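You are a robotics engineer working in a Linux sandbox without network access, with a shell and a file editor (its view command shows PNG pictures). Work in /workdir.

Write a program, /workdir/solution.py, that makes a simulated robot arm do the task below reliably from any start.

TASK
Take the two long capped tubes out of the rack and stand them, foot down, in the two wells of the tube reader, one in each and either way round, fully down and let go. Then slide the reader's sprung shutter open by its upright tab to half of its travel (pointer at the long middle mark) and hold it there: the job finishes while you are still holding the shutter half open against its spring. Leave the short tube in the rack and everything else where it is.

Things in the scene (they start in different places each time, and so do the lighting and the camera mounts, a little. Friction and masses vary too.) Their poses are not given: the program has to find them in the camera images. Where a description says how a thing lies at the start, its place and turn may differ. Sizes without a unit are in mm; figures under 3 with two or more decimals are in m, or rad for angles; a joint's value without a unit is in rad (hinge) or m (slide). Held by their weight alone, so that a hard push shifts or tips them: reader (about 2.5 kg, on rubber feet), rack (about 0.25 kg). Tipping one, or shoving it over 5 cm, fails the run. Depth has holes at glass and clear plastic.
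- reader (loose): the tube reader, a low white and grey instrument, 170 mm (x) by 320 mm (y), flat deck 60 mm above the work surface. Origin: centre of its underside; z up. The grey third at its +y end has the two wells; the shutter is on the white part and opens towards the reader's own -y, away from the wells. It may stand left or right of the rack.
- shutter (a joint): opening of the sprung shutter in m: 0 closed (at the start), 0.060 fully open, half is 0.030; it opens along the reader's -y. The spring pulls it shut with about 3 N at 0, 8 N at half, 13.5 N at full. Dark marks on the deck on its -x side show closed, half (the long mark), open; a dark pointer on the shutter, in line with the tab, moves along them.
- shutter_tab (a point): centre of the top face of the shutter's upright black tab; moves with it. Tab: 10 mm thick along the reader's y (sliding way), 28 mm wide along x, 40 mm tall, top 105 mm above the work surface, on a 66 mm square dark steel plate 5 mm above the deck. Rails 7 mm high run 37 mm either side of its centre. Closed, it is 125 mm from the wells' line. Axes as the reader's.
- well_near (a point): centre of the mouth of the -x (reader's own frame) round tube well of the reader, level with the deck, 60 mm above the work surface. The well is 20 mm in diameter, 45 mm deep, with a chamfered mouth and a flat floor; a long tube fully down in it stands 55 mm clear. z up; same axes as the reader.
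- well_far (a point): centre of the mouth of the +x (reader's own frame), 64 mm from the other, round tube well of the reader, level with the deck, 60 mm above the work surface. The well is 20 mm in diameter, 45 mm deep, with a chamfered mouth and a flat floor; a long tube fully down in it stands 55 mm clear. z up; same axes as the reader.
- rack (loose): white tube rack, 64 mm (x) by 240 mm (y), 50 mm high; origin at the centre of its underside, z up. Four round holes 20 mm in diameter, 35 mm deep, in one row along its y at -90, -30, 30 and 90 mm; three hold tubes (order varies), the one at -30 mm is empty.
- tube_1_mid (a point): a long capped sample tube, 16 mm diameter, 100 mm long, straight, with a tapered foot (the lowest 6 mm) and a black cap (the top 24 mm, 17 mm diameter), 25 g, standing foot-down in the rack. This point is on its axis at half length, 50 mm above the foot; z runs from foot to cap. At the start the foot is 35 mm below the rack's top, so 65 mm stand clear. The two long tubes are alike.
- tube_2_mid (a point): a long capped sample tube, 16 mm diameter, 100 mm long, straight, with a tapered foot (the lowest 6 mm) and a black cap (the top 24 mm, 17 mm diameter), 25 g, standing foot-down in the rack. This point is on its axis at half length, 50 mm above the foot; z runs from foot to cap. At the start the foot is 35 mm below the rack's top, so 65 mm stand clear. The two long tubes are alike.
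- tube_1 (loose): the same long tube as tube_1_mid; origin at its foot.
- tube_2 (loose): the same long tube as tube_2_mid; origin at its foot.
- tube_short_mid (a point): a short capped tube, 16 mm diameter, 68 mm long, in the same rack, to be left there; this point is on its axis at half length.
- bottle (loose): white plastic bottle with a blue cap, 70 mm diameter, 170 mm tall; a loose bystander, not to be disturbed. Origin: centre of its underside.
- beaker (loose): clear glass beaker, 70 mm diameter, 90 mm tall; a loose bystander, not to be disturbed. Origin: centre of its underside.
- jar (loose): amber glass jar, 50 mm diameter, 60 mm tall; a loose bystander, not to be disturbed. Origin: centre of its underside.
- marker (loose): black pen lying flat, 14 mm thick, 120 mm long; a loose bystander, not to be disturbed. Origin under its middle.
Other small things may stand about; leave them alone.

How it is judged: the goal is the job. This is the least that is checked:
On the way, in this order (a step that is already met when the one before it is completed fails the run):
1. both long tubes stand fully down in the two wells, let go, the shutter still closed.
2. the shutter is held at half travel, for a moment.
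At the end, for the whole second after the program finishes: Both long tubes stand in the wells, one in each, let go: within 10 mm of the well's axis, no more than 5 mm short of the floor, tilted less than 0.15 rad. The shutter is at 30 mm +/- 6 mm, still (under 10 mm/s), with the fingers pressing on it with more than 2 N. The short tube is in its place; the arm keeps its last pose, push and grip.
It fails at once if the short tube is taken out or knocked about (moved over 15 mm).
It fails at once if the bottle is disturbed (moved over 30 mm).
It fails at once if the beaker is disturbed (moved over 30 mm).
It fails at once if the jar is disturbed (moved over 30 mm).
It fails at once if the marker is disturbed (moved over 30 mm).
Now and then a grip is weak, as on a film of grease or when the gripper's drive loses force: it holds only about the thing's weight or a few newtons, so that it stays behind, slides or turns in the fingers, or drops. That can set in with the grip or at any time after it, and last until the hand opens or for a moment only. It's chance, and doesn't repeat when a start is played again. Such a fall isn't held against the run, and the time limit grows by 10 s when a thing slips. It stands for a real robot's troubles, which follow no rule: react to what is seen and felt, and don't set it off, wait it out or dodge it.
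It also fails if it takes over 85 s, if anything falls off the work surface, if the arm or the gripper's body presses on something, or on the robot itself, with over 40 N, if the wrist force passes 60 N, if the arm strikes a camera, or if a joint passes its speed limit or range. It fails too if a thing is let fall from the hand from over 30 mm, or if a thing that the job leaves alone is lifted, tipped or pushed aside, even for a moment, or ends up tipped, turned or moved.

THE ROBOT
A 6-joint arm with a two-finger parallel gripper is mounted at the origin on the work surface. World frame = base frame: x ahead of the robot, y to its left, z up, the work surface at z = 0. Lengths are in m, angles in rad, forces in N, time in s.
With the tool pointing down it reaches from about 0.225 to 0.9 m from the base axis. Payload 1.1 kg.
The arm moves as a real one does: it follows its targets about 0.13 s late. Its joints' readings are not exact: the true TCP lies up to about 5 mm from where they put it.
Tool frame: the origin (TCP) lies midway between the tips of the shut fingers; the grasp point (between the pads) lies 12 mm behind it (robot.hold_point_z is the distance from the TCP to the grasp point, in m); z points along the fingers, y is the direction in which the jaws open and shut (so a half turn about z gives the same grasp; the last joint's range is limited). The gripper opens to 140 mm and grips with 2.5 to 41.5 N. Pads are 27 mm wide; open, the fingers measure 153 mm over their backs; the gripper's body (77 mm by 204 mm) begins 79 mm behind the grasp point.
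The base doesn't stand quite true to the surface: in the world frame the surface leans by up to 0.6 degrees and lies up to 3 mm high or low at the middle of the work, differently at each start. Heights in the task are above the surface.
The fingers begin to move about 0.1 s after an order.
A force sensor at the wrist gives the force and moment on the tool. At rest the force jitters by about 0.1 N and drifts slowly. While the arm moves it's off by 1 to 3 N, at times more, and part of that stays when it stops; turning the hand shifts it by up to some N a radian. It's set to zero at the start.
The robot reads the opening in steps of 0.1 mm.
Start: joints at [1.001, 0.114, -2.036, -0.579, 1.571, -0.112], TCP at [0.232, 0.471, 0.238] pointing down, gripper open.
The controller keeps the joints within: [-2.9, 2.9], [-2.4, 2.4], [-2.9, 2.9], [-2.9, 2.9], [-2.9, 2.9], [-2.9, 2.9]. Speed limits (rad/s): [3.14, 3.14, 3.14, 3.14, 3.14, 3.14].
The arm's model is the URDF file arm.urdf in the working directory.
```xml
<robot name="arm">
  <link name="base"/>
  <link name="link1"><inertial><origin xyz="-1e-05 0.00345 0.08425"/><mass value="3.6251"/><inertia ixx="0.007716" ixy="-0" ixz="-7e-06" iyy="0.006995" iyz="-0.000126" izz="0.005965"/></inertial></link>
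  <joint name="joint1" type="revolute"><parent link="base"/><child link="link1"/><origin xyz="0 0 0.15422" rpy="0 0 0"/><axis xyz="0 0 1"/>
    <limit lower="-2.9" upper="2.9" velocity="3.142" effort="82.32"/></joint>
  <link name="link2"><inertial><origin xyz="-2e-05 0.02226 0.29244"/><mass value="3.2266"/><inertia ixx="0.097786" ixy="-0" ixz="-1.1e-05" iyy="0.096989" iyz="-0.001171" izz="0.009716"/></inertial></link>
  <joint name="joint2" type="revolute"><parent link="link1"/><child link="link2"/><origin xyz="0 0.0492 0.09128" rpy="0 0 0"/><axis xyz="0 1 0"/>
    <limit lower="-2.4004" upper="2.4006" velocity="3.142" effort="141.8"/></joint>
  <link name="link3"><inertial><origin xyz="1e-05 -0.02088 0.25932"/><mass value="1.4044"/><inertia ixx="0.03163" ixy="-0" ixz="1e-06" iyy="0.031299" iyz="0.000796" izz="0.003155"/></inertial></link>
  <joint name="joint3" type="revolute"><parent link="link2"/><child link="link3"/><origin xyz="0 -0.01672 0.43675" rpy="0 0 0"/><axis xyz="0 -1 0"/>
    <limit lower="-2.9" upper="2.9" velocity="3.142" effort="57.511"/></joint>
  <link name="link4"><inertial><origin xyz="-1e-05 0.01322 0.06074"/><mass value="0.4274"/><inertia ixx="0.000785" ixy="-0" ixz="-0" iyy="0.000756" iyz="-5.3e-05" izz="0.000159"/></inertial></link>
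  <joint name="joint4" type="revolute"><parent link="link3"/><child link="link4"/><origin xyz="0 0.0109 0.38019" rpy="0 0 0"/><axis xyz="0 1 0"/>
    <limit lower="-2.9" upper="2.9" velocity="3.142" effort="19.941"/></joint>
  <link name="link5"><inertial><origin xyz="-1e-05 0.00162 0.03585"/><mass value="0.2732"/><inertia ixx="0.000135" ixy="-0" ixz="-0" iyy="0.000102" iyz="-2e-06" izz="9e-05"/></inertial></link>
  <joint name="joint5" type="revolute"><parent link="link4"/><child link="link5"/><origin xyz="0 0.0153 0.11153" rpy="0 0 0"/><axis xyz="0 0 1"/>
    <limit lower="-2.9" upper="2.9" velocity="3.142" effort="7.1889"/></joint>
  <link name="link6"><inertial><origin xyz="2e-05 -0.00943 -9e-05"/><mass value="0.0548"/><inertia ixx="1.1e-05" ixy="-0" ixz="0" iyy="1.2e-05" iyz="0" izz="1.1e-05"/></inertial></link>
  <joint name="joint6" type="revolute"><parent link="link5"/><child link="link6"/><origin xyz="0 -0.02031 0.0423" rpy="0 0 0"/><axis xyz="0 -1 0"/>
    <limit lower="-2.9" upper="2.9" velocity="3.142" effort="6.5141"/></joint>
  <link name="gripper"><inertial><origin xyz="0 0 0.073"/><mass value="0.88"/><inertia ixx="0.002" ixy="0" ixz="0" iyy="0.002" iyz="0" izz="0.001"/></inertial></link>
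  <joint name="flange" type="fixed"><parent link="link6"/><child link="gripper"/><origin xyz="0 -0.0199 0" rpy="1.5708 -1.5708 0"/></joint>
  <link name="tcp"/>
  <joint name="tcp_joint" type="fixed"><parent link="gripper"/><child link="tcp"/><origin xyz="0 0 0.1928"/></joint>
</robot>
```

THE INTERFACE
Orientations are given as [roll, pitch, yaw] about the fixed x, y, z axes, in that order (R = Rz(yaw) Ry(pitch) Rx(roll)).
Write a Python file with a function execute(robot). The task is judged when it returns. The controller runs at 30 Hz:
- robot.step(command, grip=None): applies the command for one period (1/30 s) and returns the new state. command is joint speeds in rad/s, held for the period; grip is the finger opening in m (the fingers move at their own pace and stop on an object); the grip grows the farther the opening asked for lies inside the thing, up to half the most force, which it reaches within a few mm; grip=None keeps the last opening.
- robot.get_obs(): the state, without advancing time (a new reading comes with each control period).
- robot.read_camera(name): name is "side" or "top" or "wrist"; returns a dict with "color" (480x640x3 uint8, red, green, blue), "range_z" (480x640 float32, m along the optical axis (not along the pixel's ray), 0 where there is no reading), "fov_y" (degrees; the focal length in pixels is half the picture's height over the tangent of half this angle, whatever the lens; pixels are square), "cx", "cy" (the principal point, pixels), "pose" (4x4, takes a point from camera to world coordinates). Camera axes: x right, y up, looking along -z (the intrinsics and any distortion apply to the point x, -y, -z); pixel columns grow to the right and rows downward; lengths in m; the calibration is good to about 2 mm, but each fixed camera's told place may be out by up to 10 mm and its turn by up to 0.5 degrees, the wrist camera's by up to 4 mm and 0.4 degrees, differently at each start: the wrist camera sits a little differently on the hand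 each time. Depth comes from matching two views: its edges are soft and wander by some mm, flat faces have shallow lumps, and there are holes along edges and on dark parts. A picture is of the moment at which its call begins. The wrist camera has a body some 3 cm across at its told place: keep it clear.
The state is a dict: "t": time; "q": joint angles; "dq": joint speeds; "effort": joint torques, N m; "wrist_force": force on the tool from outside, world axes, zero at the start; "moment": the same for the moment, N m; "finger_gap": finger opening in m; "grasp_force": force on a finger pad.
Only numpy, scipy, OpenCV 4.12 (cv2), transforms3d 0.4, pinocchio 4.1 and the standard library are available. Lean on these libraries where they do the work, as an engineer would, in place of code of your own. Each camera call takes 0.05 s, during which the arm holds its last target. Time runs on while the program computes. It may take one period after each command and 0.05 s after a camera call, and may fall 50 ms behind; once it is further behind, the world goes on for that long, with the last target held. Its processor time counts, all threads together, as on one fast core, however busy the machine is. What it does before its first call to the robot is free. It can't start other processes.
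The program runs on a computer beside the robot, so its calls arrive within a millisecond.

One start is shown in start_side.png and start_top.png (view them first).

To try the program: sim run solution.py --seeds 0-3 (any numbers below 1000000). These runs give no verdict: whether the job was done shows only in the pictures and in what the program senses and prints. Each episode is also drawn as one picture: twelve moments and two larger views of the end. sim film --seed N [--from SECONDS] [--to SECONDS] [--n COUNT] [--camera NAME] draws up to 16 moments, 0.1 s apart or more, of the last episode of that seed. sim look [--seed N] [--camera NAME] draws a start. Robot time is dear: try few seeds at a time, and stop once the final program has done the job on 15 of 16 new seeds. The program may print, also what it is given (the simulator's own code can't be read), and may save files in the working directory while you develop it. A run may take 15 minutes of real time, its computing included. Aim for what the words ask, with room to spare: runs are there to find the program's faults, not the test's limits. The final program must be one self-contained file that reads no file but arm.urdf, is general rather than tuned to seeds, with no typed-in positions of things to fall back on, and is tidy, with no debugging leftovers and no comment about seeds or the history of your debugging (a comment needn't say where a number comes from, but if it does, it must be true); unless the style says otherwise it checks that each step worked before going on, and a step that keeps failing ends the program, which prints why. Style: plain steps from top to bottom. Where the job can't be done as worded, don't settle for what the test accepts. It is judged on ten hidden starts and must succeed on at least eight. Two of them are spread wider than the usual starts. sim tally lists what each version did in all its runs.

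View /workdir/start_side.png

View /workdir/start_top.png

```bash
cd /workdir; ls -la; sim --help; cat arm.urdf | head -5; nproc; python -V
```

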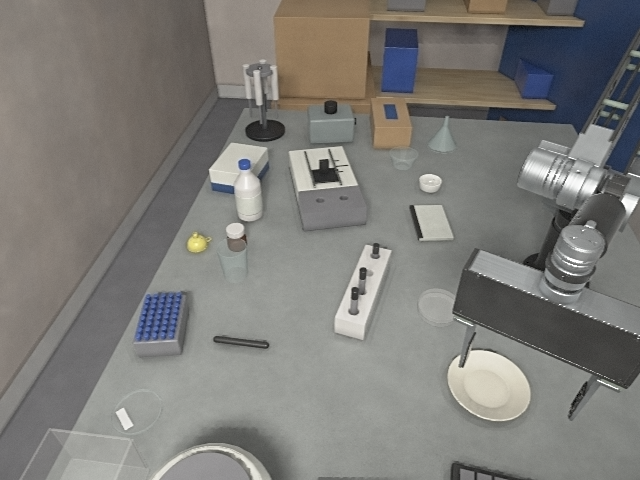

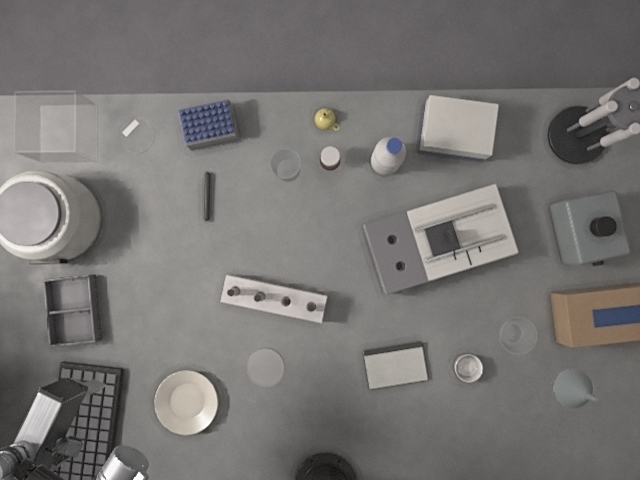

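```text
total 772
drwxr-xr-x  3 agent agent   4096 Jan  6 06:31 .
drwxr-xr-x 23 root  root    4096 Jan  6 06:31 ..
-rw-r--r--  1 agent agent   3032 Jan  1  1970 arm.urdf
drwxr-xr-x  2 agent agent   4096 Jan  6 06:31 pics
-rw-r--r--  1 agent agent 399704 Jan  1  1970 start_side.png
-rw-r--r--  1 agent agent 368998 Jan  1  1970 start_top.png
usage: sim [-h] {run,look,film,tally} ...

positional arguments:
  {run,look,film,tally}

options:
  -h, --help            show this help message and exit
<robot name="arm">
  <link name="base"/>
  <link name="link1"><inertial><origin xyz="-1e-05 0.00345 0.08425"/><mass value="3.6251"/><inertia ixx="0.007716" ixy="-0" ixz="-7e-06" iyy="0.006995" iyz="-0.000126" izz="0.005965"/></inertial></link>
  <joint name="joint1" type="revolute"><parent link="base"/><child link="link1"/><origin xyz="0 0 0.15422" rpy="0 0 0"/><axis xyz="0 0 1"/>
    <limit lower="-2.9" upper="2.9" velocity="3.142" effort="82.32"/></joint>
4
Python 3.13.15
```

```bash
cd /workdir; for c in run look film tally; do sim $c --help; done; ls pics; for s in 1 2 3 4 5 6; do sim look --seed $s --camera top; done; sim look --seed 1 --camera wrist; python -c "import cv2,pinocchio,scipy;print(scipy.__version__)"; python -c "import matplotlib"
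```

```text
usage: sim run [-h] [--seeds SEEDS] [--film] program

positional arguments:
  program

options:
  -h, --help     show this help message and exit
  --seeds SEEDS
  --film
usage: sim look [-h] [--seed SEED] [--camera CAMERA]

options:
  -h, --help       show this help message and exit
  --seed SEED
  --camera CAMERA
usage: sim film [-h] [--seed SEED] [--from START] [--to STOP] [--n N]
                [--camera CAMERA]

options:
  -h, --help       show this help message and exit
  --seed SEED
  --from START
  --to STOP
  --n N
  --camera CAMERA
usage: sim tally [-h] [program]

positional arguments:
  program

options:
  -h, --help  show this help message and exit
picture: /workdir/pics/look_1.png
picture: /workdir/pics/look_2.png
picture: /workdir/pics/look_3.png
picture: /workdir/pics/look_4.png
picture: /workdir/pics/look_5.png
picture: /workdir/pics/look_6.png
picture: /workdir/pics/look_7.png
1.16.1
Traceback (most recent call last):
  File "<string>", line 1, in <module>
    import matplotlib
ModuleNotFoundError: No module named 'matplotlib'
```

```bash
cd /workdir; python -c "
import cv2,numpy as np
im=[cv2.imread(f'pics/look_{i}.png') for i in range(1,8)]
print([i.shape for i in im])
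cv2.imwrite('m.png',np.vstack([np.hstack(im[0:2]),np.hstack(im[2:4]),np.hstack(im[4:6])]))"
```

View /workdir/m.png

View /workdir/pics/look_7.png

```text
[(480, 640, 3), (480, 640, 3), (480, 640, 3), (480, 640, 3), (480, 640, 3), (480, 640, 3), (480, 640, 3)]
```

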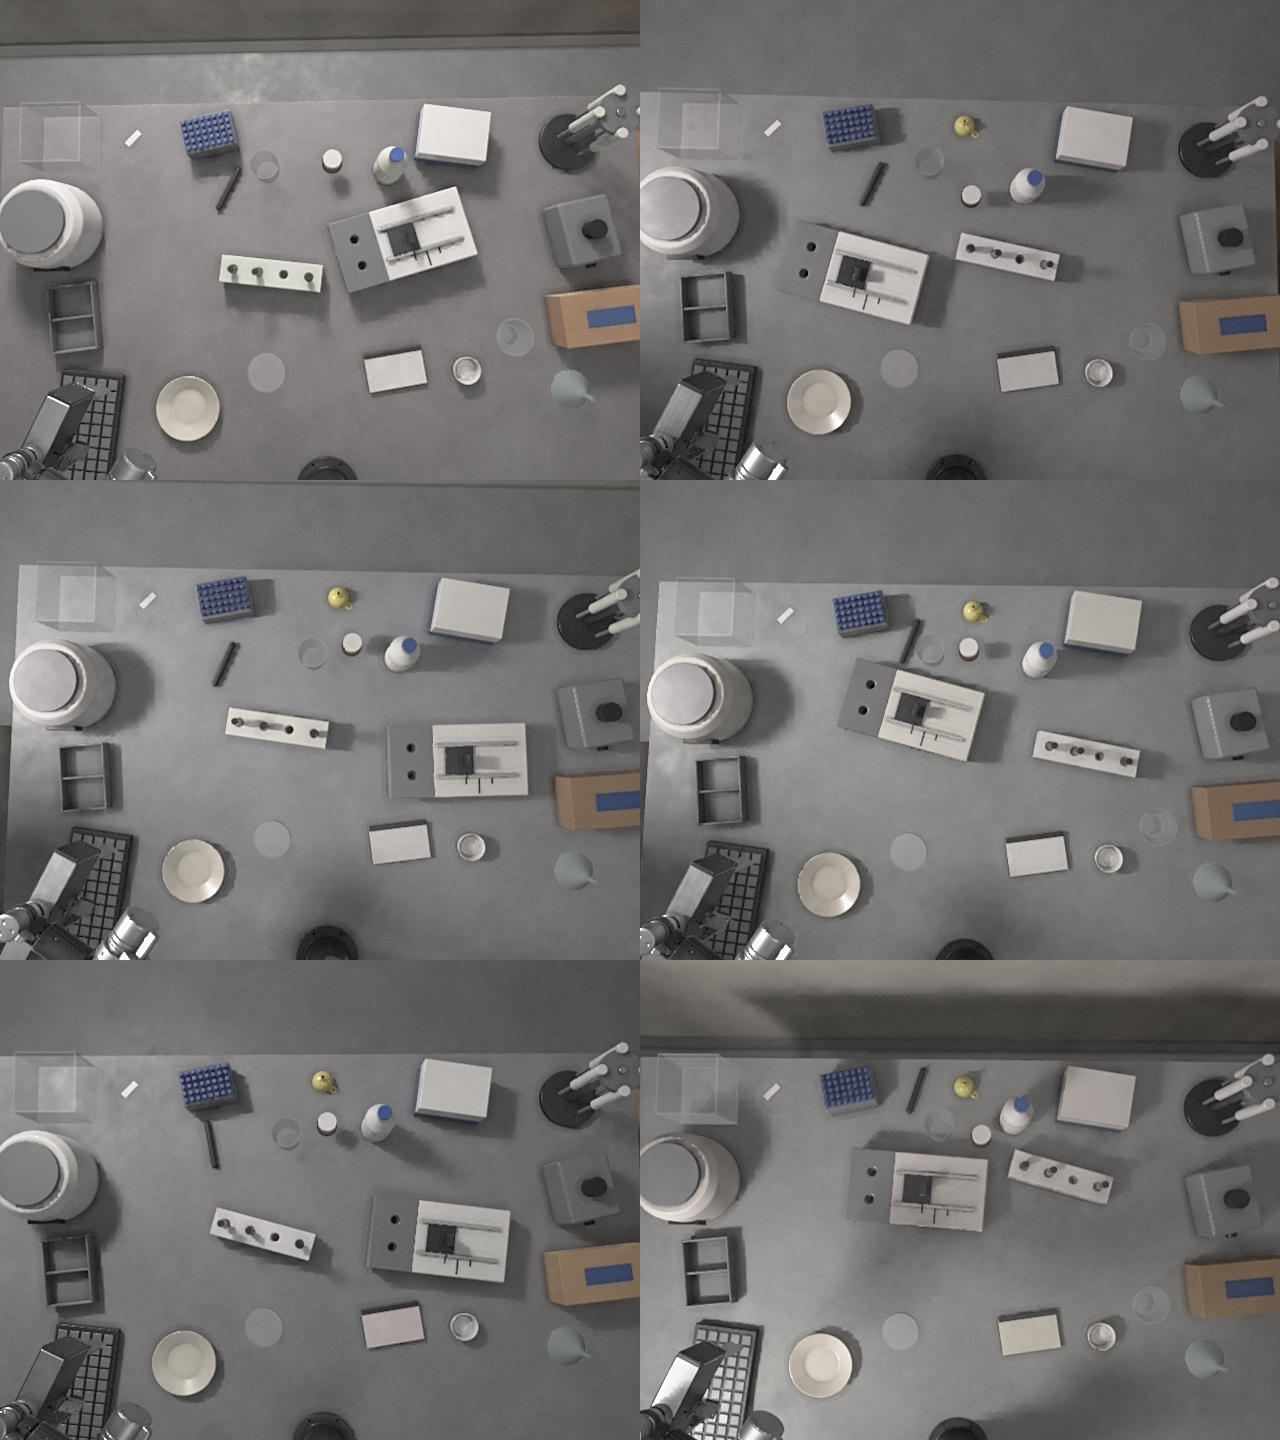

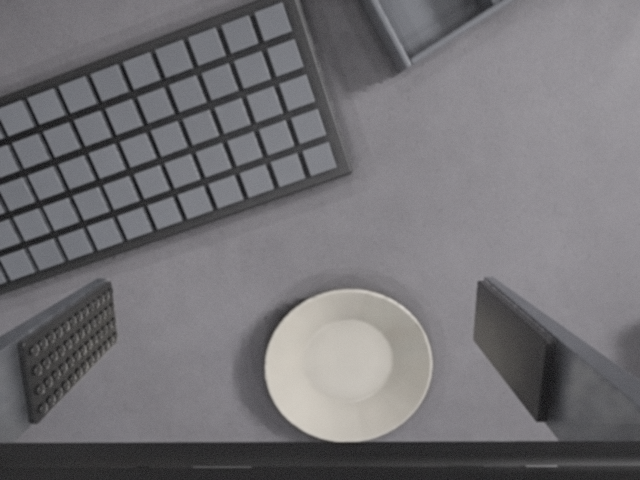

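```bash
cd /workdir; mkdir -p d; cat > p0.py <<'E'
import numpy as np, pickle, time, os, pinocchio as pin
def execute(robot):
    np.set_printoptions(precision=4,suppress=True)
    o=robot.get_obs(); print(o, robot.hold_point_z, [a for a in dir(robot) if a[0]!='_'])
    d={n:robot.read_camera(n) for n in ('top','side','wrist')}
    d['obs']=o
    k=len([f for f in os.listdir('d') if f.startswith('s')])
    pickle.dump(d,open(f'd/s{k}.pkl','wb'))
    m=pin.buildModelFromUrdf('arm.urdf');da=m.createData()
    pin.framesForwardKinematics(m,da,np.array(o['q']))
    T=da.oMf[m.getFrameId('tcp')].homogeneous
    print(T)
    for n in ('top','side','wrist'): print(n,{a:b for a,b in d[n].items() if a not in('color','range_z')})
    print(np.linalg.inv(T)@d['wrist']['pose'])
E
sim run p0.py --seeds 0-1; ls d
```

```text
seed 0: ran (1.45 s)
  peaks (forces smoothed over 0.04 s; joint_speed as a share of its limit): {'wrist_N': 0.02, 'joint_speed': 0.0}
  printed:
    {'t': 0.0, 'q': array([ 1.001 ,  0.1138, -2.0357, -0.5778,  1.5708, -0.112 ]), 'dq': array([ 0.0004, -0.0004, -0.0002, -0.0004, -0.0002, -0.    ]), 'effort': array([ -0.0098, -14.6896,  11.0982,  -2.1563,  -0.0093,   0.008 ]), 'wrist_force': array([0., 0., 0.]), 'moment': array([-0.0001, -0.0011,  0.0007]), 'grasp_force': 0.0, 'finger_gap': 0.139644} 0.0115 ['IKError', 'get_obs', 'hold_point_z', 'read_camera', 'step']
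    [[ 0.442   0.897  -0.0005  0.2319]
     [ 0.897  -0.442  -0.0008  0.4707]
     [-0.001  -0.0001 -1.      0.2383]
     [ 0.      0.      0.      1.    ]]
    top {'fov_y': 50.723384700016155, 'cx': 320.7720771260853, 'cy': 243.9249545683438, 'pose': array([[-0.0102,  0.9981, -0.0601,  0.5135],
           [-0.9999, -0.0104, -0.0031, -0.0064],
           [-0.0037,  0.0601,  0.9982,  1.2309],
           [ 0.    ,  0.    ,  0.    ,  1.    ]])}
    side {'fov_y': 52.93676789570071, 'cx': 315.856329310631, 'cy': 235.54209846122126, 'pose': array([[-0.9878,  0.1131, -0.1072,  0.4578],
           [-0.1548, -0.6334,  0.7582,  0.8663],
           [ 0.0179,  0.7655,  0.6432,  0.8202],
           [ 0.    ,  0.    ,  0.    ,  1.    ]])}
    wrist {'fov_y': 54.40568726512017, 'cx': 315.868848906831, 'cy': 242.08713111052262, 'pose': array([[ 0.8968,  0.4312,  0.0993,  0.2652],
           [-0.4425,  0.8735,  0.2029,  0.5271],
           [ 0.0008, -0.2259,  0.9741,  0.4112],
           [ 0.    ,  0.    ,  0.    ,  1.    ]])}
    [[-0.0006  0.9744  0.225   0.0651]
     [ 1.      0.0007 -0.0007  0.005 ]
     [-0.0009  0.225  -0.9744 -0.173 ]
     [ 0.      0.      0.      1.    ]]
seed 1: ran (1.52 s, 0.07 s of it while the program computed)
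  peaks (forces smoothed over 0.04 s; joint_speed as a share of its limit): {'wrist_N': 0.01, 'joint_speed': 0.0}
  printed:
    {'t': 0.0, 'q': array([ 1.001 ,  0.1138, -2.037 , -0.5778,  1.5708, -0.112 ]), 'dq': array([-0.0003, -0.    ,  0.0005,  0.0007,  0.0013,  0.0007]), 'effort': array([ -0.0838, -14.5539,  10.2485,  -2.1588,   0.0097,   0.0186]), 'wrist_force': array([0., 0., 0.]), 'moment': array([0.0132, 0.0088, 0.005 ]), 'grasp_force': 0.0, 'finger_gap': 0.139644} 0.0115 ['IKError', 'get_obs', 'hold_point_z', 'read_camera', 'step']
    [[ 0.442   0.897  -0.0012  0.2316]
     [ 0.897  -0.442  -0.0019  0.4703]
     [-0.0022 -0.0003 -1.      0.2377]
     [ 0.      0.      0.      1.    ]]
    top {'fov_y': 50.723384700016155, 'cx': 320.7720771260853, 'cy': 243.9249545683438, 'pose': array([[-0.0201,  0.9978, -0.0624,  0.5011],
           [-0.9998, -0.0203, -0.0028,  0.0133],
           [-0.004 ,  0.0623,  0.998 ,  1.2467],
           [ 0.    ,  0.    ,  0.    ,  1.    ]])}
    side {'fov_y': 52.93676789570071, 'cx': 315.856329310631, 'cy': 235.54209846122126, 'pose': array([[-0.9925,  0.0734, -0.0978,  0.4642],
           [-0.1221, -0.6392,  0.7593,  0.8852],
           [-0.0068,  0.7655,  0.6433,  0.8279],
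           [ 0.    ,  0.    ,  0.    ,  1.    ]])}
    wrist {'fov_y': 54.40568726512017, 'cx': 315.868848906831, 'cy': 242.08713111052262, 'pose': array([[ 0.8968,  0.431 ,  0.0999,  0.265 ],
           [-0.4425,  0.8733,  0.2039,  0.5268],
           [ 0.0006, -0.2271,  0.9739,  0.4106],
           [ 0.    ,  0.    ,  0.    ,  1.    ]])}
    [[-0.0005  0.9744  0.225   0.0651]
     [ 1.      0.0007 -0.0007  0.005 ]
     [-0.0009  0.225  -0.9744 -0.173 ]
     [ 0.      0.      0.      1.    ]]
2 run
s0.pkl
s1.pkl
```

```bash
cd /workdir; cat > v.py <<'E'
import numpy as np, cv2, pickle
def cloud(c):
    f=240/np.tan(np.radians(c['fov_y'])/2)
    v,u=np.mgrid[:480,:640]; z=c['range_z']
    P=np.stack([(u-c['cx'])/f*z,-(v-c['cy'])/f*z,-z],-1)@c['pose'][:3,:3].T+c['pose'][:3,3]
    P[z<=0]=np.nan
    return P
def hv(c,lo=-.01,hi=.13):
    z=cloud(c)[...,2]
    im=cv2.applyColorMap(np.clip(np.nan_to_num((z-lo)/(hi-lo))*255,0,255).astype(np.uint8),cv2.COLORMAP_TURBO)
    im[np.isnan(z)]=0
    return im
def pair(c,**k): return np.hstack([c['color'][...,::-1],hv(c,**k)])
E
python -c "
from v import *
d=pickle.load(open('d/s0.pkl','rb'))
cv2.imwrite('m.png',np.vstack([pair(d['top']),pair(d['side']),pair(d['wrist'],hi=.3)]))"
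```

View /workdir/m.png

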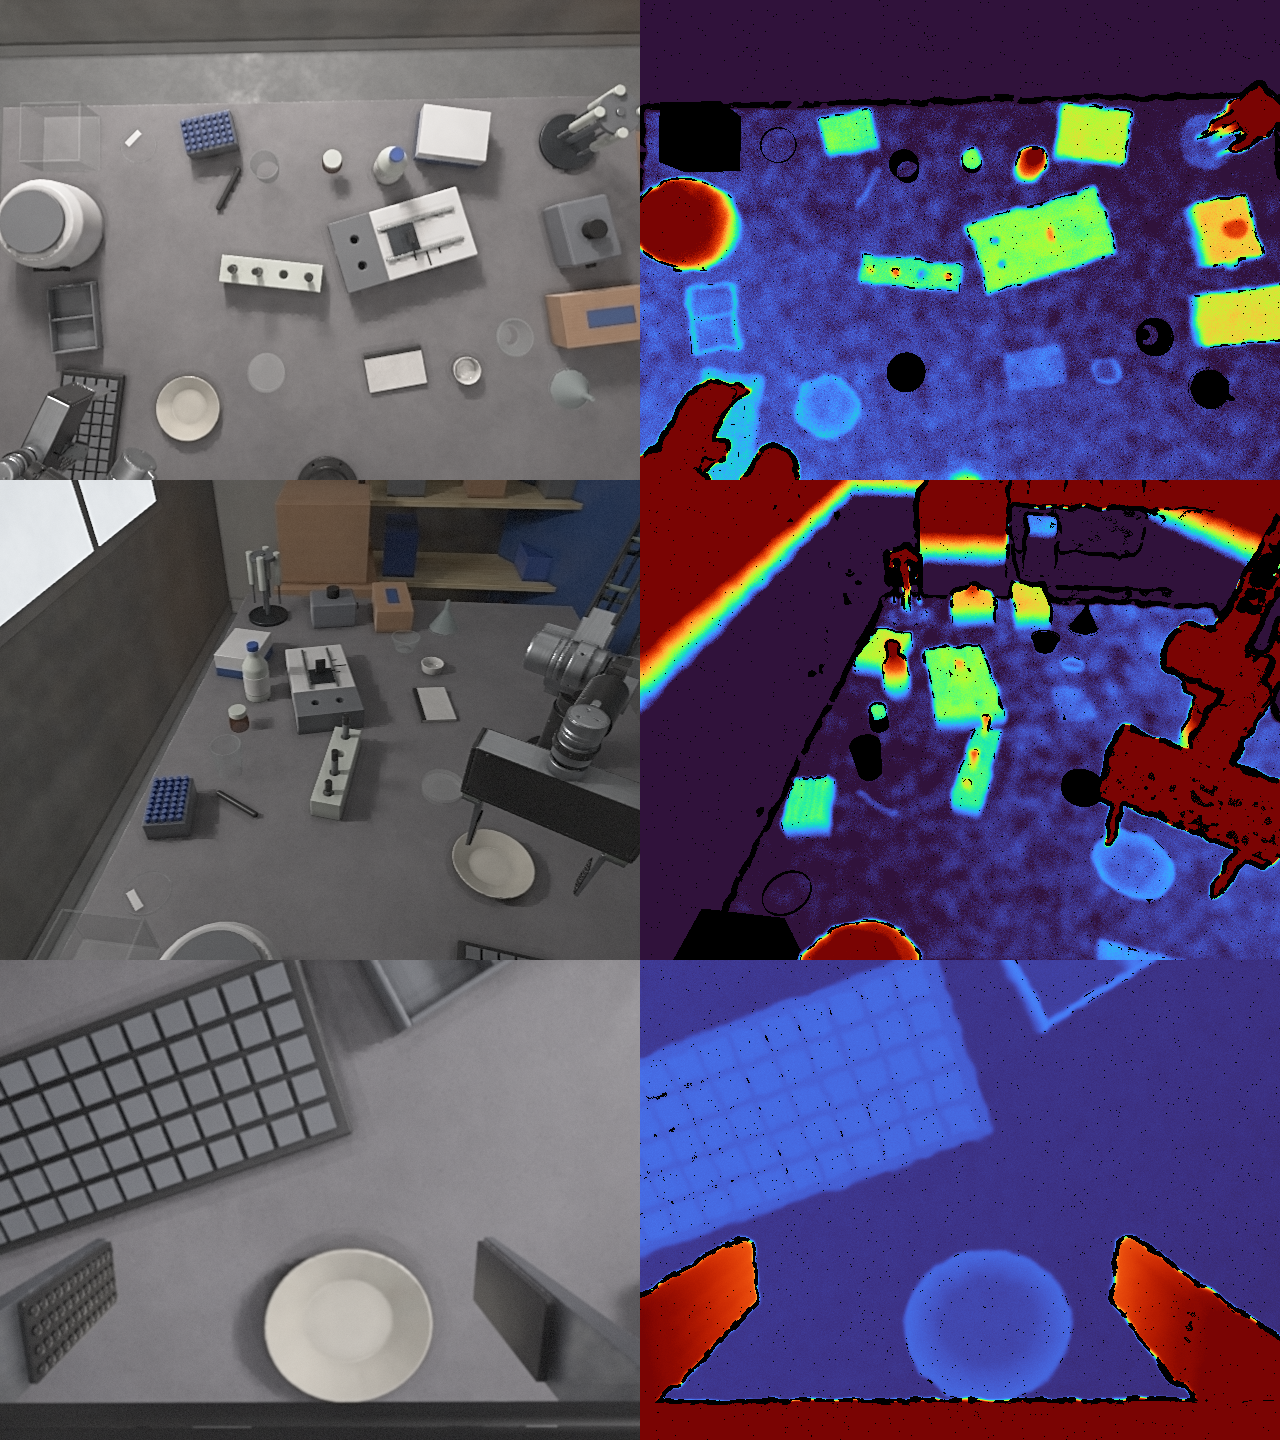

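```bash
cd /workdir; cat > base.py <<'E'
import cv2
import numpy as np
import pinocchio as pin
from scipy.spatial.transform import Rotation
cv2.setNumThreads(1)
DT=1/30
MODEL=pin.buildModelFromUrdf('arm.urdf'); DATA=MODEL.createData(); TCP=MODEL.getFrameId('tcp')
def fk(q):
    pin.framesForwardKinematics(MODEL,DATA,q); return DATA.oMf[TCP].homogeneous.copy()
def ik(T,q):
    q=q.copy()
    for _ in range(50):
        C=fk(q); e=np.r_[T[:3,3]-C[:3,3],pin.log3(T[:3,:3]@C[:3,:3].T)]
        if np.abs(e).max()<1e-6: break
        J=pin.computeFrameJacobian(MODEL,DATA,q,TCP,pin.LOCAL_WORLD_ALIGNED)
        d=np.linalg.solve(J.T@J+1e-6*np.eye(6),J.T@e); q+=d*min(1,.3/np.abs(d).max())
    return q
def down(p,yaw):
    T=np.eye(4); T[:3,:3]=Rotation.from_euler('xyz',[np.pi,0,yaw]).as_matrix(); T[:3,3]=p; return T
def cloud(c):
    f=240/np.tan(np.radians(c['fov_y'])/2)
    v,u=np.mgrid[:480,:640]; z=c['range_z']
    P=np.stack([(u-c['cx'])/f*z,-(v-c['cy'])/f*z,-z],-1)@c['pose'][:3,:3].T+c['pose'][:3,3]
    P[z<=0]=np.nan
    return P
def coarse(c):
    P=cloud(c).reshape(-1,3); g=c['color'].mean(2).ravel()
    k=(P[:,0]>.1)&(P[:,0]<.95)&(abs(P[:,1])<.65); P=P[k]; g=g[k]
    A=np.c_[P[:,:2],np.ones(len(P))]; pl=np.zeros(3)
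    for tol in(.025,.012,.006):
        k=abs(P[:,2]-A@pl)<tol; pl=np.linalg.lstsq(A[k][::7],P[k,2][::7],rcond=None)[0]
    h=P[:,2]-A@pl; cell=.005
    ij=((P[:,:2]-[.1,-.65])/cell).astype(int); H=np.zeros((171,261),np.float32); np.maximum.at(H,tuple(ij.T),h)
    out=[]
    for sx,sy,z in((.17,.32,.06),(.064,.24,.05)):
        M=((H>z-.015)&(H<.125)).astype(np.float32); best=(-9,)
        x,y=np.mgrid[-42:43,-42:43]*cell
        for a in np.radians(np.arange(-90,90,3)):
            d=np.maximum(abs(x*np.cos(a)+y*np.sin(a))-sx/2,abs(-x*np.sin(a)+y*np.cos(a))-sy/2)
            K=(d<0)/(d<0).sum()-((d>0)&(d<.02))/((d>0)&(d<.02)).sum()
            S=cv2.filter2D(M,-1,K.astype(np.float32),borderType=cv2.BORDER_CONSTANT); i=np.unravel_index(S.argmax(),S.shape)
            if S[i]>best[0]: best=(S[i],(np.array(i)+.5)*cell+[.1,-.65],a)
        out.append(best)
    return out
E
cat > p1.py <<'E'
import sys; sys.path.insert(0,'/workdir')
exec(open('base.py').read())
import pickle,os
def execute(robot):
    np.set_printoptions(precision=4,suppress=True)
    S={'q':np.array(robot.get_obs()['q'])}; log=[]; pics={}
    def step(q,g=None):
        o=robot.step((q-S['q'])/DT,g); S['q']=q; log.append((o,q)); return o
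    def wait(t,g=None):
        for _ in range(int(t*30)): step(S['q'],g)
    def go(T,t,g=None):
        q0=S['q']; q1=ik(T,q0); n=int(t*30)
        for i in range(1,n+1):
            s=i/n; step(q0+(q1-q0)*(10*s**3-15*s**4+6*s**5),g)
        wait(.5); o=robot.get_obs(); print(round(o['t'],2),'err',(fk(o['q'])-T)[:3,3]*1e3,o['q']-S['q'],o['wrist_force'])
    def pic(n,cam='wrist'): c=robot.read_camera(cam); c['obs']=robot.get_obs(); pics[n]=c
    pic('top','top'); rd,rk=coarse(pics['top']); print(rd,rk)
    go(down([*rk[1]-[.02,0],.2],rk[2]),2); pic('rack')
    ey=np.array([-np.sin(rd[2]),np.cos(rd[2])])
    w=rd[1]+ey*.11
    go(down([*rd[1]-[.02,0],.22],rd[2]),1.5); pic('reader')
    go(down([*w,.19],rd[2]),1); pic('w0')
    go(down([*w,.19],rd[2]+1.3),1.2); pic('w1')
    go(down([*w,.19],rd[2]-1.3),2); pic('w2')
    go(down([*w,.14],rd[2]),1.2,0.0); wait(1); pic('w3'); pic('side','side')
    ey=np.array([-np.sin(rk[2]),np.cos(rk[2])])
    go(down([*rk[1]+ey*.03,.15],rk[2]),1.5,.05); pic('r1')
    go(down([*rk[1]-ey*.09,.15],rk[2]),1,.05); pic('r2')
    k=len([f for f in os.listdir('d') if f.startswith('a')])
    pickle.dump((pics,log),open(f'd/a{k}.pkl','wb'))
E
sim run p1.py --seeds 1; python -c "
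from v import *
d,log=pickle.load(open('d/a0.pkl','rb'))
cv2.imwrite('m.png',np.vstack([pair(d[k]) for k in ['rack','reader','w0']]))
cv2.imwrite('m2.png',np.vstack([pair(d[k]) for k in ['w3','r1','side']]))"
```

View /workdir/m.png

View /workdir/m2.png

```text
seed 1: ran (18.91 s, 0.71 s of it while the program computed)
  peaks (forces smoothed over 0.04 s; joint_speed as a share of its limit): {'wrist_N': 0.81, 'joint_speed': 0.77}
  printed:
    (np.float32(0.9047975), array([ 0.5825, -0.1775]), np.float64(0.2617993877991494)) (np.float32(0.87591165), array([0.5125, 0.1375]), np.float64(-0.10471975511965978))
    3.26 err [0.706  0.4352 0.7298] [ 0.0006 -0.0001  0.0013 -0.0008  0.      0.    ] [-3.5175  0.1177  0.0311]
    5.31 err [ 0.6736 -0.2484  0.6445] [ 0.0001  0.0001  0.0011 -0.0009  0.     -0.    ] [-2.5159 -0.4431  0.108 ]
    6.86 err [ 0.811  -0.3079  0.7189] [-0.0002  0.      0.0014 -0.0009  0.      0.    ] [-2.4005 -0.2974  0.0032]
    8.61 err [ 0.7765 -0.3039  0.6911] [-0.0002  0.      0.0013 -0.0009  0.      0.    ] [0.9457 1.0971 0.0966]
    11.16 err [ 0.8192 -0.1248  0.8082] [ 0.0001 -0.0002  0.0013 -0.0009 -0.     -0.    ] [-4.8237  2.3987 -0.1122]
    12.91 err [ 0.8825 -0.1285  0.781 ] [ 0.0001 -0.0002  0.0013 -0.0008 -0.      0.    ] [-2.5687 -0.3943  0.1068]
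    16.01 err [ 0.9473 -0.1043  0.6451] [-0.0005  0.0001  0.0013 -0.001  -0.0002 -0.    ] [-3.7348 -0.1821 -0.0867]
    17.56 err [0.9508 0.1697 0.7093] [ 0.0004  0.      0.0015 -0.0008 -0.     -0.    ] [-3.5975  0.0588  0.0456]
seed 1 drawn, picture: /workdir/pics/film_3_1.png
1 run
```

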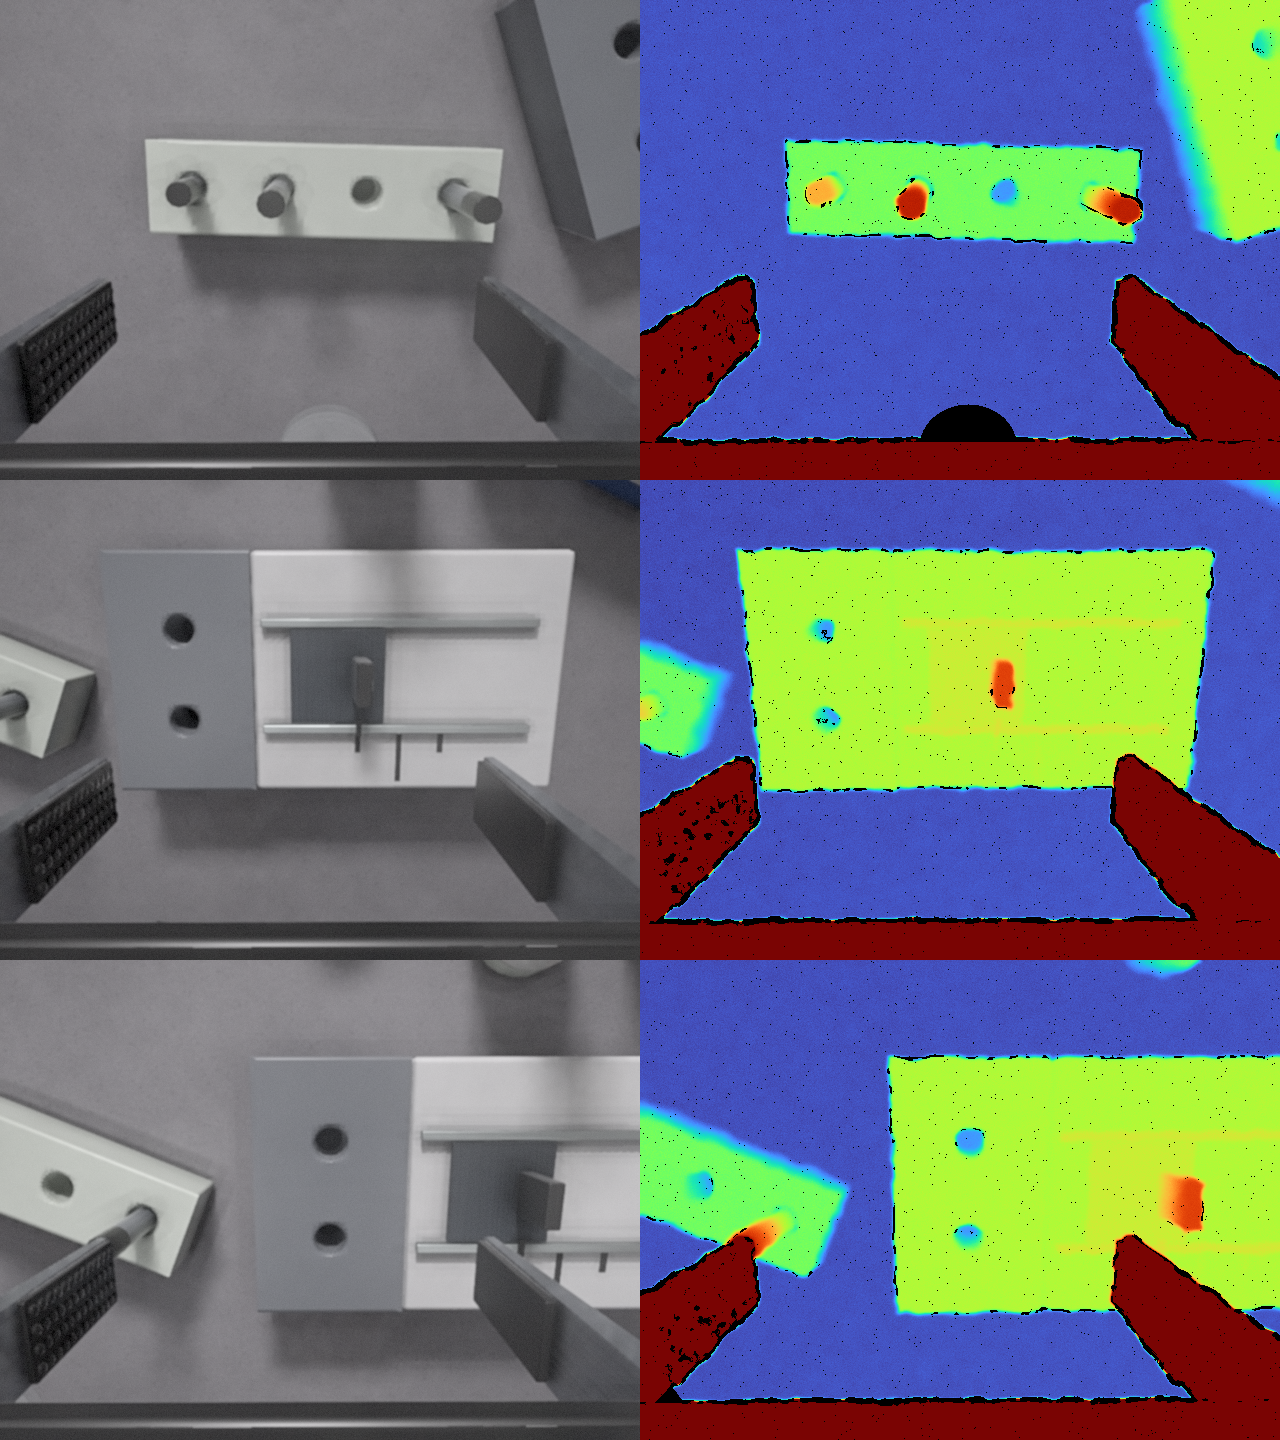

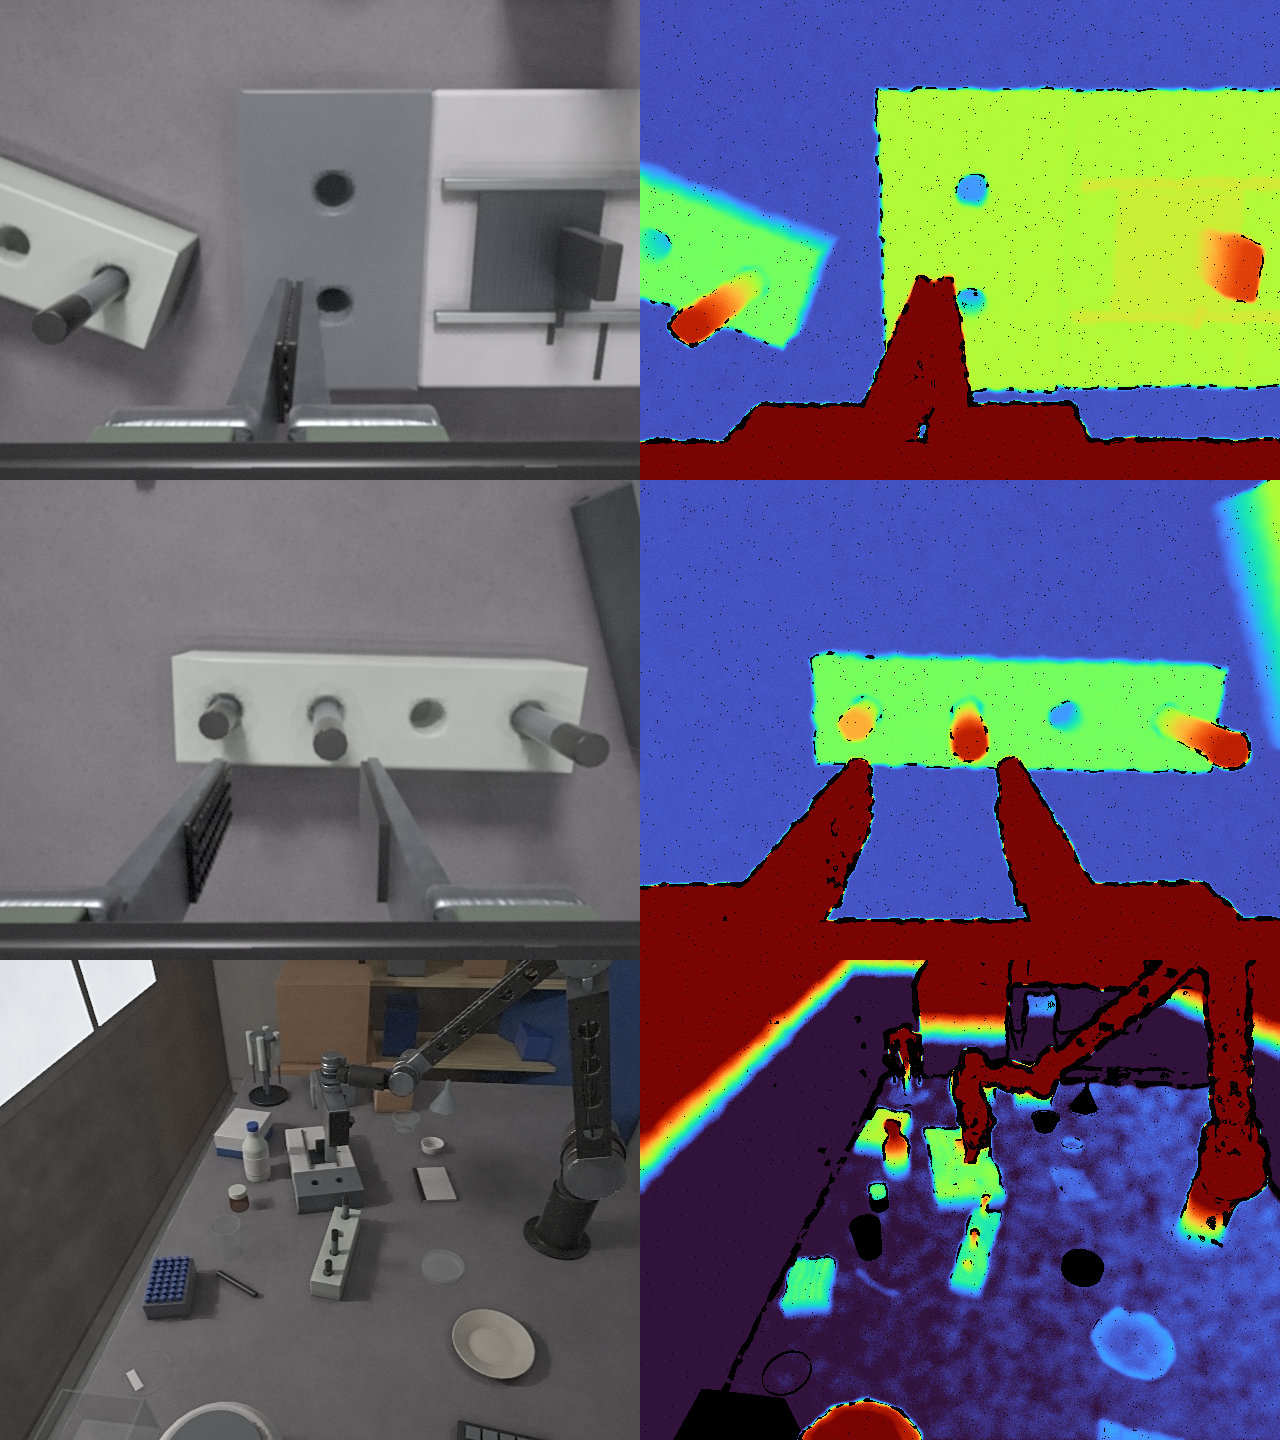

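```bash
cd /workdir; cat > t1.py <<'E'
from base import *
import pickle
np.set_printoptions(precision=4,suppress=True)
d,log=pickle.load(open('d/a0.pkl','rb'))
rd,rk=coarse(d['top'])
def rect(c,cen,yaw,z,n=300,res=.0004):
    f=240/np.tan(np.radians(c['fov_y'])/2)
    a,b=np.mgrid[-n/2:n/2,-n/2:n/2]*-res
    P=np.stack([cen[0]+a*np.cos(yaw)-b*np.sin(yaw),cen[1]+a*np.sin(yaw)+b*np.cos(yaw),z+0*a],-1)
    Q=(P-c['pose'][:3,3])@c['pose'][:3,:3]
    return cv2.remap(c['color'][...,::-1],(c['cx']+f*Q[...,0]/-Q[...,2]).astype('f4'),(c['cy']-f*Q[...,1]/-Q[...,2]).astype('f4'),cv2.INTER_CUBIC)
w=rd[1]+np.array([-np.sin(rd[2]),np.cos(rd[2])])*.11
ims=[]
for k in ['reader','w0','w1','w2','w3']:
    c=d[k];print(k,(np.linalg.inv(fk(c['obs']['q']))@c['pose'])[:3].ravel())
    P=cloud(c).reshape(-1,3);m=(np.linalg.norm(P[:,:2]-w,axis=1)<.07)&(abs(P[:,2]-.06)<.012);z=np.median(P[m,2]);m&=abs(P[:,2]-z)<.002
    pl=np.linalg.lstsq(np.c_[P[m,:2]-w,np.ones(m.sum())],P[m,2],rcond=None)[0]; print(pl,P[m,2].std())
    ims.append(rect(c,w,rd[2],z,400,.0003))
ims.append(rect(d['r1'],rk[1]+[0,.0],rk[2],.05,400,.0003))
cv2.imwrite('m.png',np.vstack([np.hstack(ims[:3]),np.hstack(ims[3:])]))
for k in ['w3','r1','w0']:
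    c=d[k];T=fk(c['obs']['q']);P=(cloud(c).reshape(-1,3)-T[:3,3])@T[:3,:3]
    print(k,c['obs']['finger_gap'])
    for z in np.arange(-.08,.01,.006):
        m=(abs(P[:,2]-z)<.003)&(abs(P[:,0])<.03)
        if m.sum()>5: print(round(z,3),m.sum(),np.percentile(P[m,0],[2,50,98]),np.percentile(P[m,1],[1,50,99]))
print([ (round(o['t'],2),o['finger_gap']) for o,q in log if 11.1<o['t']<13.3][::3])
E
python t1.py
```

View /workdir/m.png

```text
reader [-0.0005  0.9744  0.225   0.0651  1.      0.0007 -0.0007  0.0049 -0.0009
  0.225  -0.9744 -0.173 ]
[-0.0015 -0.0024  0.0628] 0.000756746730712393
w0 [-0.0006  0.9744  0.225   0.0651  1.      0.0007 -0.0007  0.005  -0.0009
  0.225  -0.9744 -0.173 ]
[-0.0007 -0.0027  0.0631] 0.0007221073266777055
w1 [-0.0005  0.9744  0.225   0.0651  1.      0.0007 -0.0007  0.005  -0.0009
  0.225  -0.9744 -0.173 ]
[-0.     -0.0033  0.0631] 0.0007278752329232862
w2 [-0.0005  0.9744  0.225   0.0651  1.      0.0007 -0.0007  0.005  -0.0009
  0.225  -0.9744 -0.173 ]
[-0.0011 -0.0005  0.0632] 0.000731809987617657
w3 [-0.0005  0.9744  0.225   0.0651  1.      0.0007 -0.0007  0.005  -0.0009
  0.225  -0.9744 -0.173 ]
[-0.0013 -0.0022  0.0632] 0.0006943708584785496
w3 0.000432
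-0.08 1125 [-0.0022  0.0113  0.0122] [-0.0285 -0.0057  0.0604]
-0.074 972 [-0.0069  0.0111  0.012 ] [-0.0404 -0.0058  0.0698]
-0.068 859 [-0.009   0.0108  0.0121] [-0.0366 -0.0058  0.0376]
-0.062 911 [-0.0111  0.0107  0.0123] [-0.0488 -0.0056  0.0227]
-0.056 1679 [-0.0121  0.0054  0.0119] [-0.0151 -0.0038  0.0062]
-0.05 577 [-0.0194  0.0108  0.0116] [-0.0183 -0.0038  0.0257]
-0.044 504 [-0.0223  0.0108  0.0118] [-0.0171 -0.0031  0.0078]
-0.038 422 [-0.0072  0.0109  0.0118] [-0.0188 -0.0028  0.0071]
-0.032 340 [-0.0084  0.0109  0.0119] [-0.0202 -0.0023  0.0064]
-0.026 305 [-0.005   0.0108  0.0118] [-0.0177 -0.0033  0.0068]
-0.02 260 [-0.0009  0.0109  0.0118] [-0.0148 -0.0033  0.006 ]
-0.014 200 [-0.0009  0.0109  0.0117] [-0.012  -0.0034  0.0062]
-0.008 143 [-0.0013  0.0105  0.0114] [-0.0141 -0.0038  0.0059]
-0.002 79 [-0.0096  0.0092  0.0111] [-0.0168 -0.0045  0.0072]
0.004 55 [-0.0145  0.0074  0.0099] [-0.0193 -0.0047  0.0076]
r1 0.050004
-0.08 1788 [-0.0028  0.0099  0.012 ] [-0.0509 -0.0303  0.0576]
-0.074 1721 [-0.0066  0.0085  0.012 ] [-0.0416 -0.0305  0.0342]
-0.068 1649 [-0.0099  0.007   0.012 ] [-0.04   -0.0306  0.0495]
-0.062 1504 [-0.0125  0.0044  0.012 ] [-0.0447 -0.0306  0.0589]
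-0.056 2610 [-0.0144  0.0022  0.0118] [-0.0393  0.0217  0.034 ]
-0.05 1188 [-0.0196  0.0071  0.012 ] [-0.0563 -0.0281  0.0382]
-0.044 1010 [-0.0205  0.0083  0.0118] [-0.0444 -0.028   0.0347]
-0.038 844 [-0.0196  0.008   0.0119] [-0.043  -0.028   0.0337]
-0.032 776 [-0.0142  0.0082  0.0118] [-0.0423 -0.028   0.0356]
-0.026 693 [-0.0166  0.0065  0.0117] [-0.0524 -0.0279  0.0442]
-0.02 624 [-0.0163  0.0065  0.0116] [-0.0451 -0.0279  0.0422]
-0.014 482 [-0.0175  0.0084  0.0118] [-0.0424 -0.0281  0.0302]
-0.008 317 [-0.0233  0.0081  0.0117] [-0.0372 -0.0282  0.0346]
-0.002 124 [-0.0265  0.0045  0.0109] [-0.0478 -0.0291  0.0481]
0.004 73 [-0.0288  0.0019  0.0091] [-0.0368  0.0224  0.0515]
w0 0.139644
-0.08 1456 [-0.0035  0.0072  0.0123] [-0.0217  0.0702  0.0759]
-0.074 1567 [-0.0075  0.0044  0.012 ] [-0.0583  0.07    0.0775]
-0.068 1699 [-0.0114  0.0005  0.0118] [-0.0763  0.0699  0.0785]
-0.062 2741 [-0.0136 -0.0001  0.0113] [-0.0767 -0.0748  0.0766]
-0.056 4091 [-0.0133  0.0013  0.0116] [-0.0785  0.0664  0.0756]
-0.05 2151 [-0.0157  0.0019  0.0114] [-0.0798 -0.0723  0.0773]
-0.044 1968 [-0.0172  0.0025  0.0115] [-0.0811 -0.0719  0.0799]
-0.038 1698 [-0.0152  0.002   0.0116] [-0.0829 -0.0722  0.079 ]
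-0.032 1400 [-0.0188  0.0019  0.0114] [-0.0841 -0.0725  0.0818]
-0.026 1389 [-0.0159  0.0016  0.0112] [-0.0813 -0.0725  0.0827]
-0.02 1256 [-0.0154  0.0025  0.0116] [-0.0859 -0.0728  0.0782]
-0.014 1158 [-0.017   0.0011  0.0117] [-0.0843 -0.0724  0.0895]
-0.008 879 [-0.0165  0.0022  0.0118] [-0.0873 -0.0724  0.079 ]
-0.002 319 [-0.022   0.0016  0.0112] [-0.0998 -0.0732  0.0978]
0.004 145 [-0.0247 -0.0007  0.0098] [-0.1076  0.0691  0.1102]
[(11.12, 0.139644), (11.28, 0.139644), (11.38, 0.1323), (11.47, 0.112536), (11.57, 0.090936), (11.68, 0.069228), (11.78, 0.047411999999999996), (11.88, 0.025596), (11.97, 0.005508), (12.07, 0.0006479999999999999), (12.18, 0.000432), (12.28, 0.000432), (12.38, 0.000432), (12.47, 0.000432), (12.57, 0.000432), (12.68, 0.000432), (12.78, 0.000432), (12.88, 0.000432), (12.97, 0.000432), (13.07, 0.000432), (13.18, 0.000432), (13.28, 0.000432)]
```

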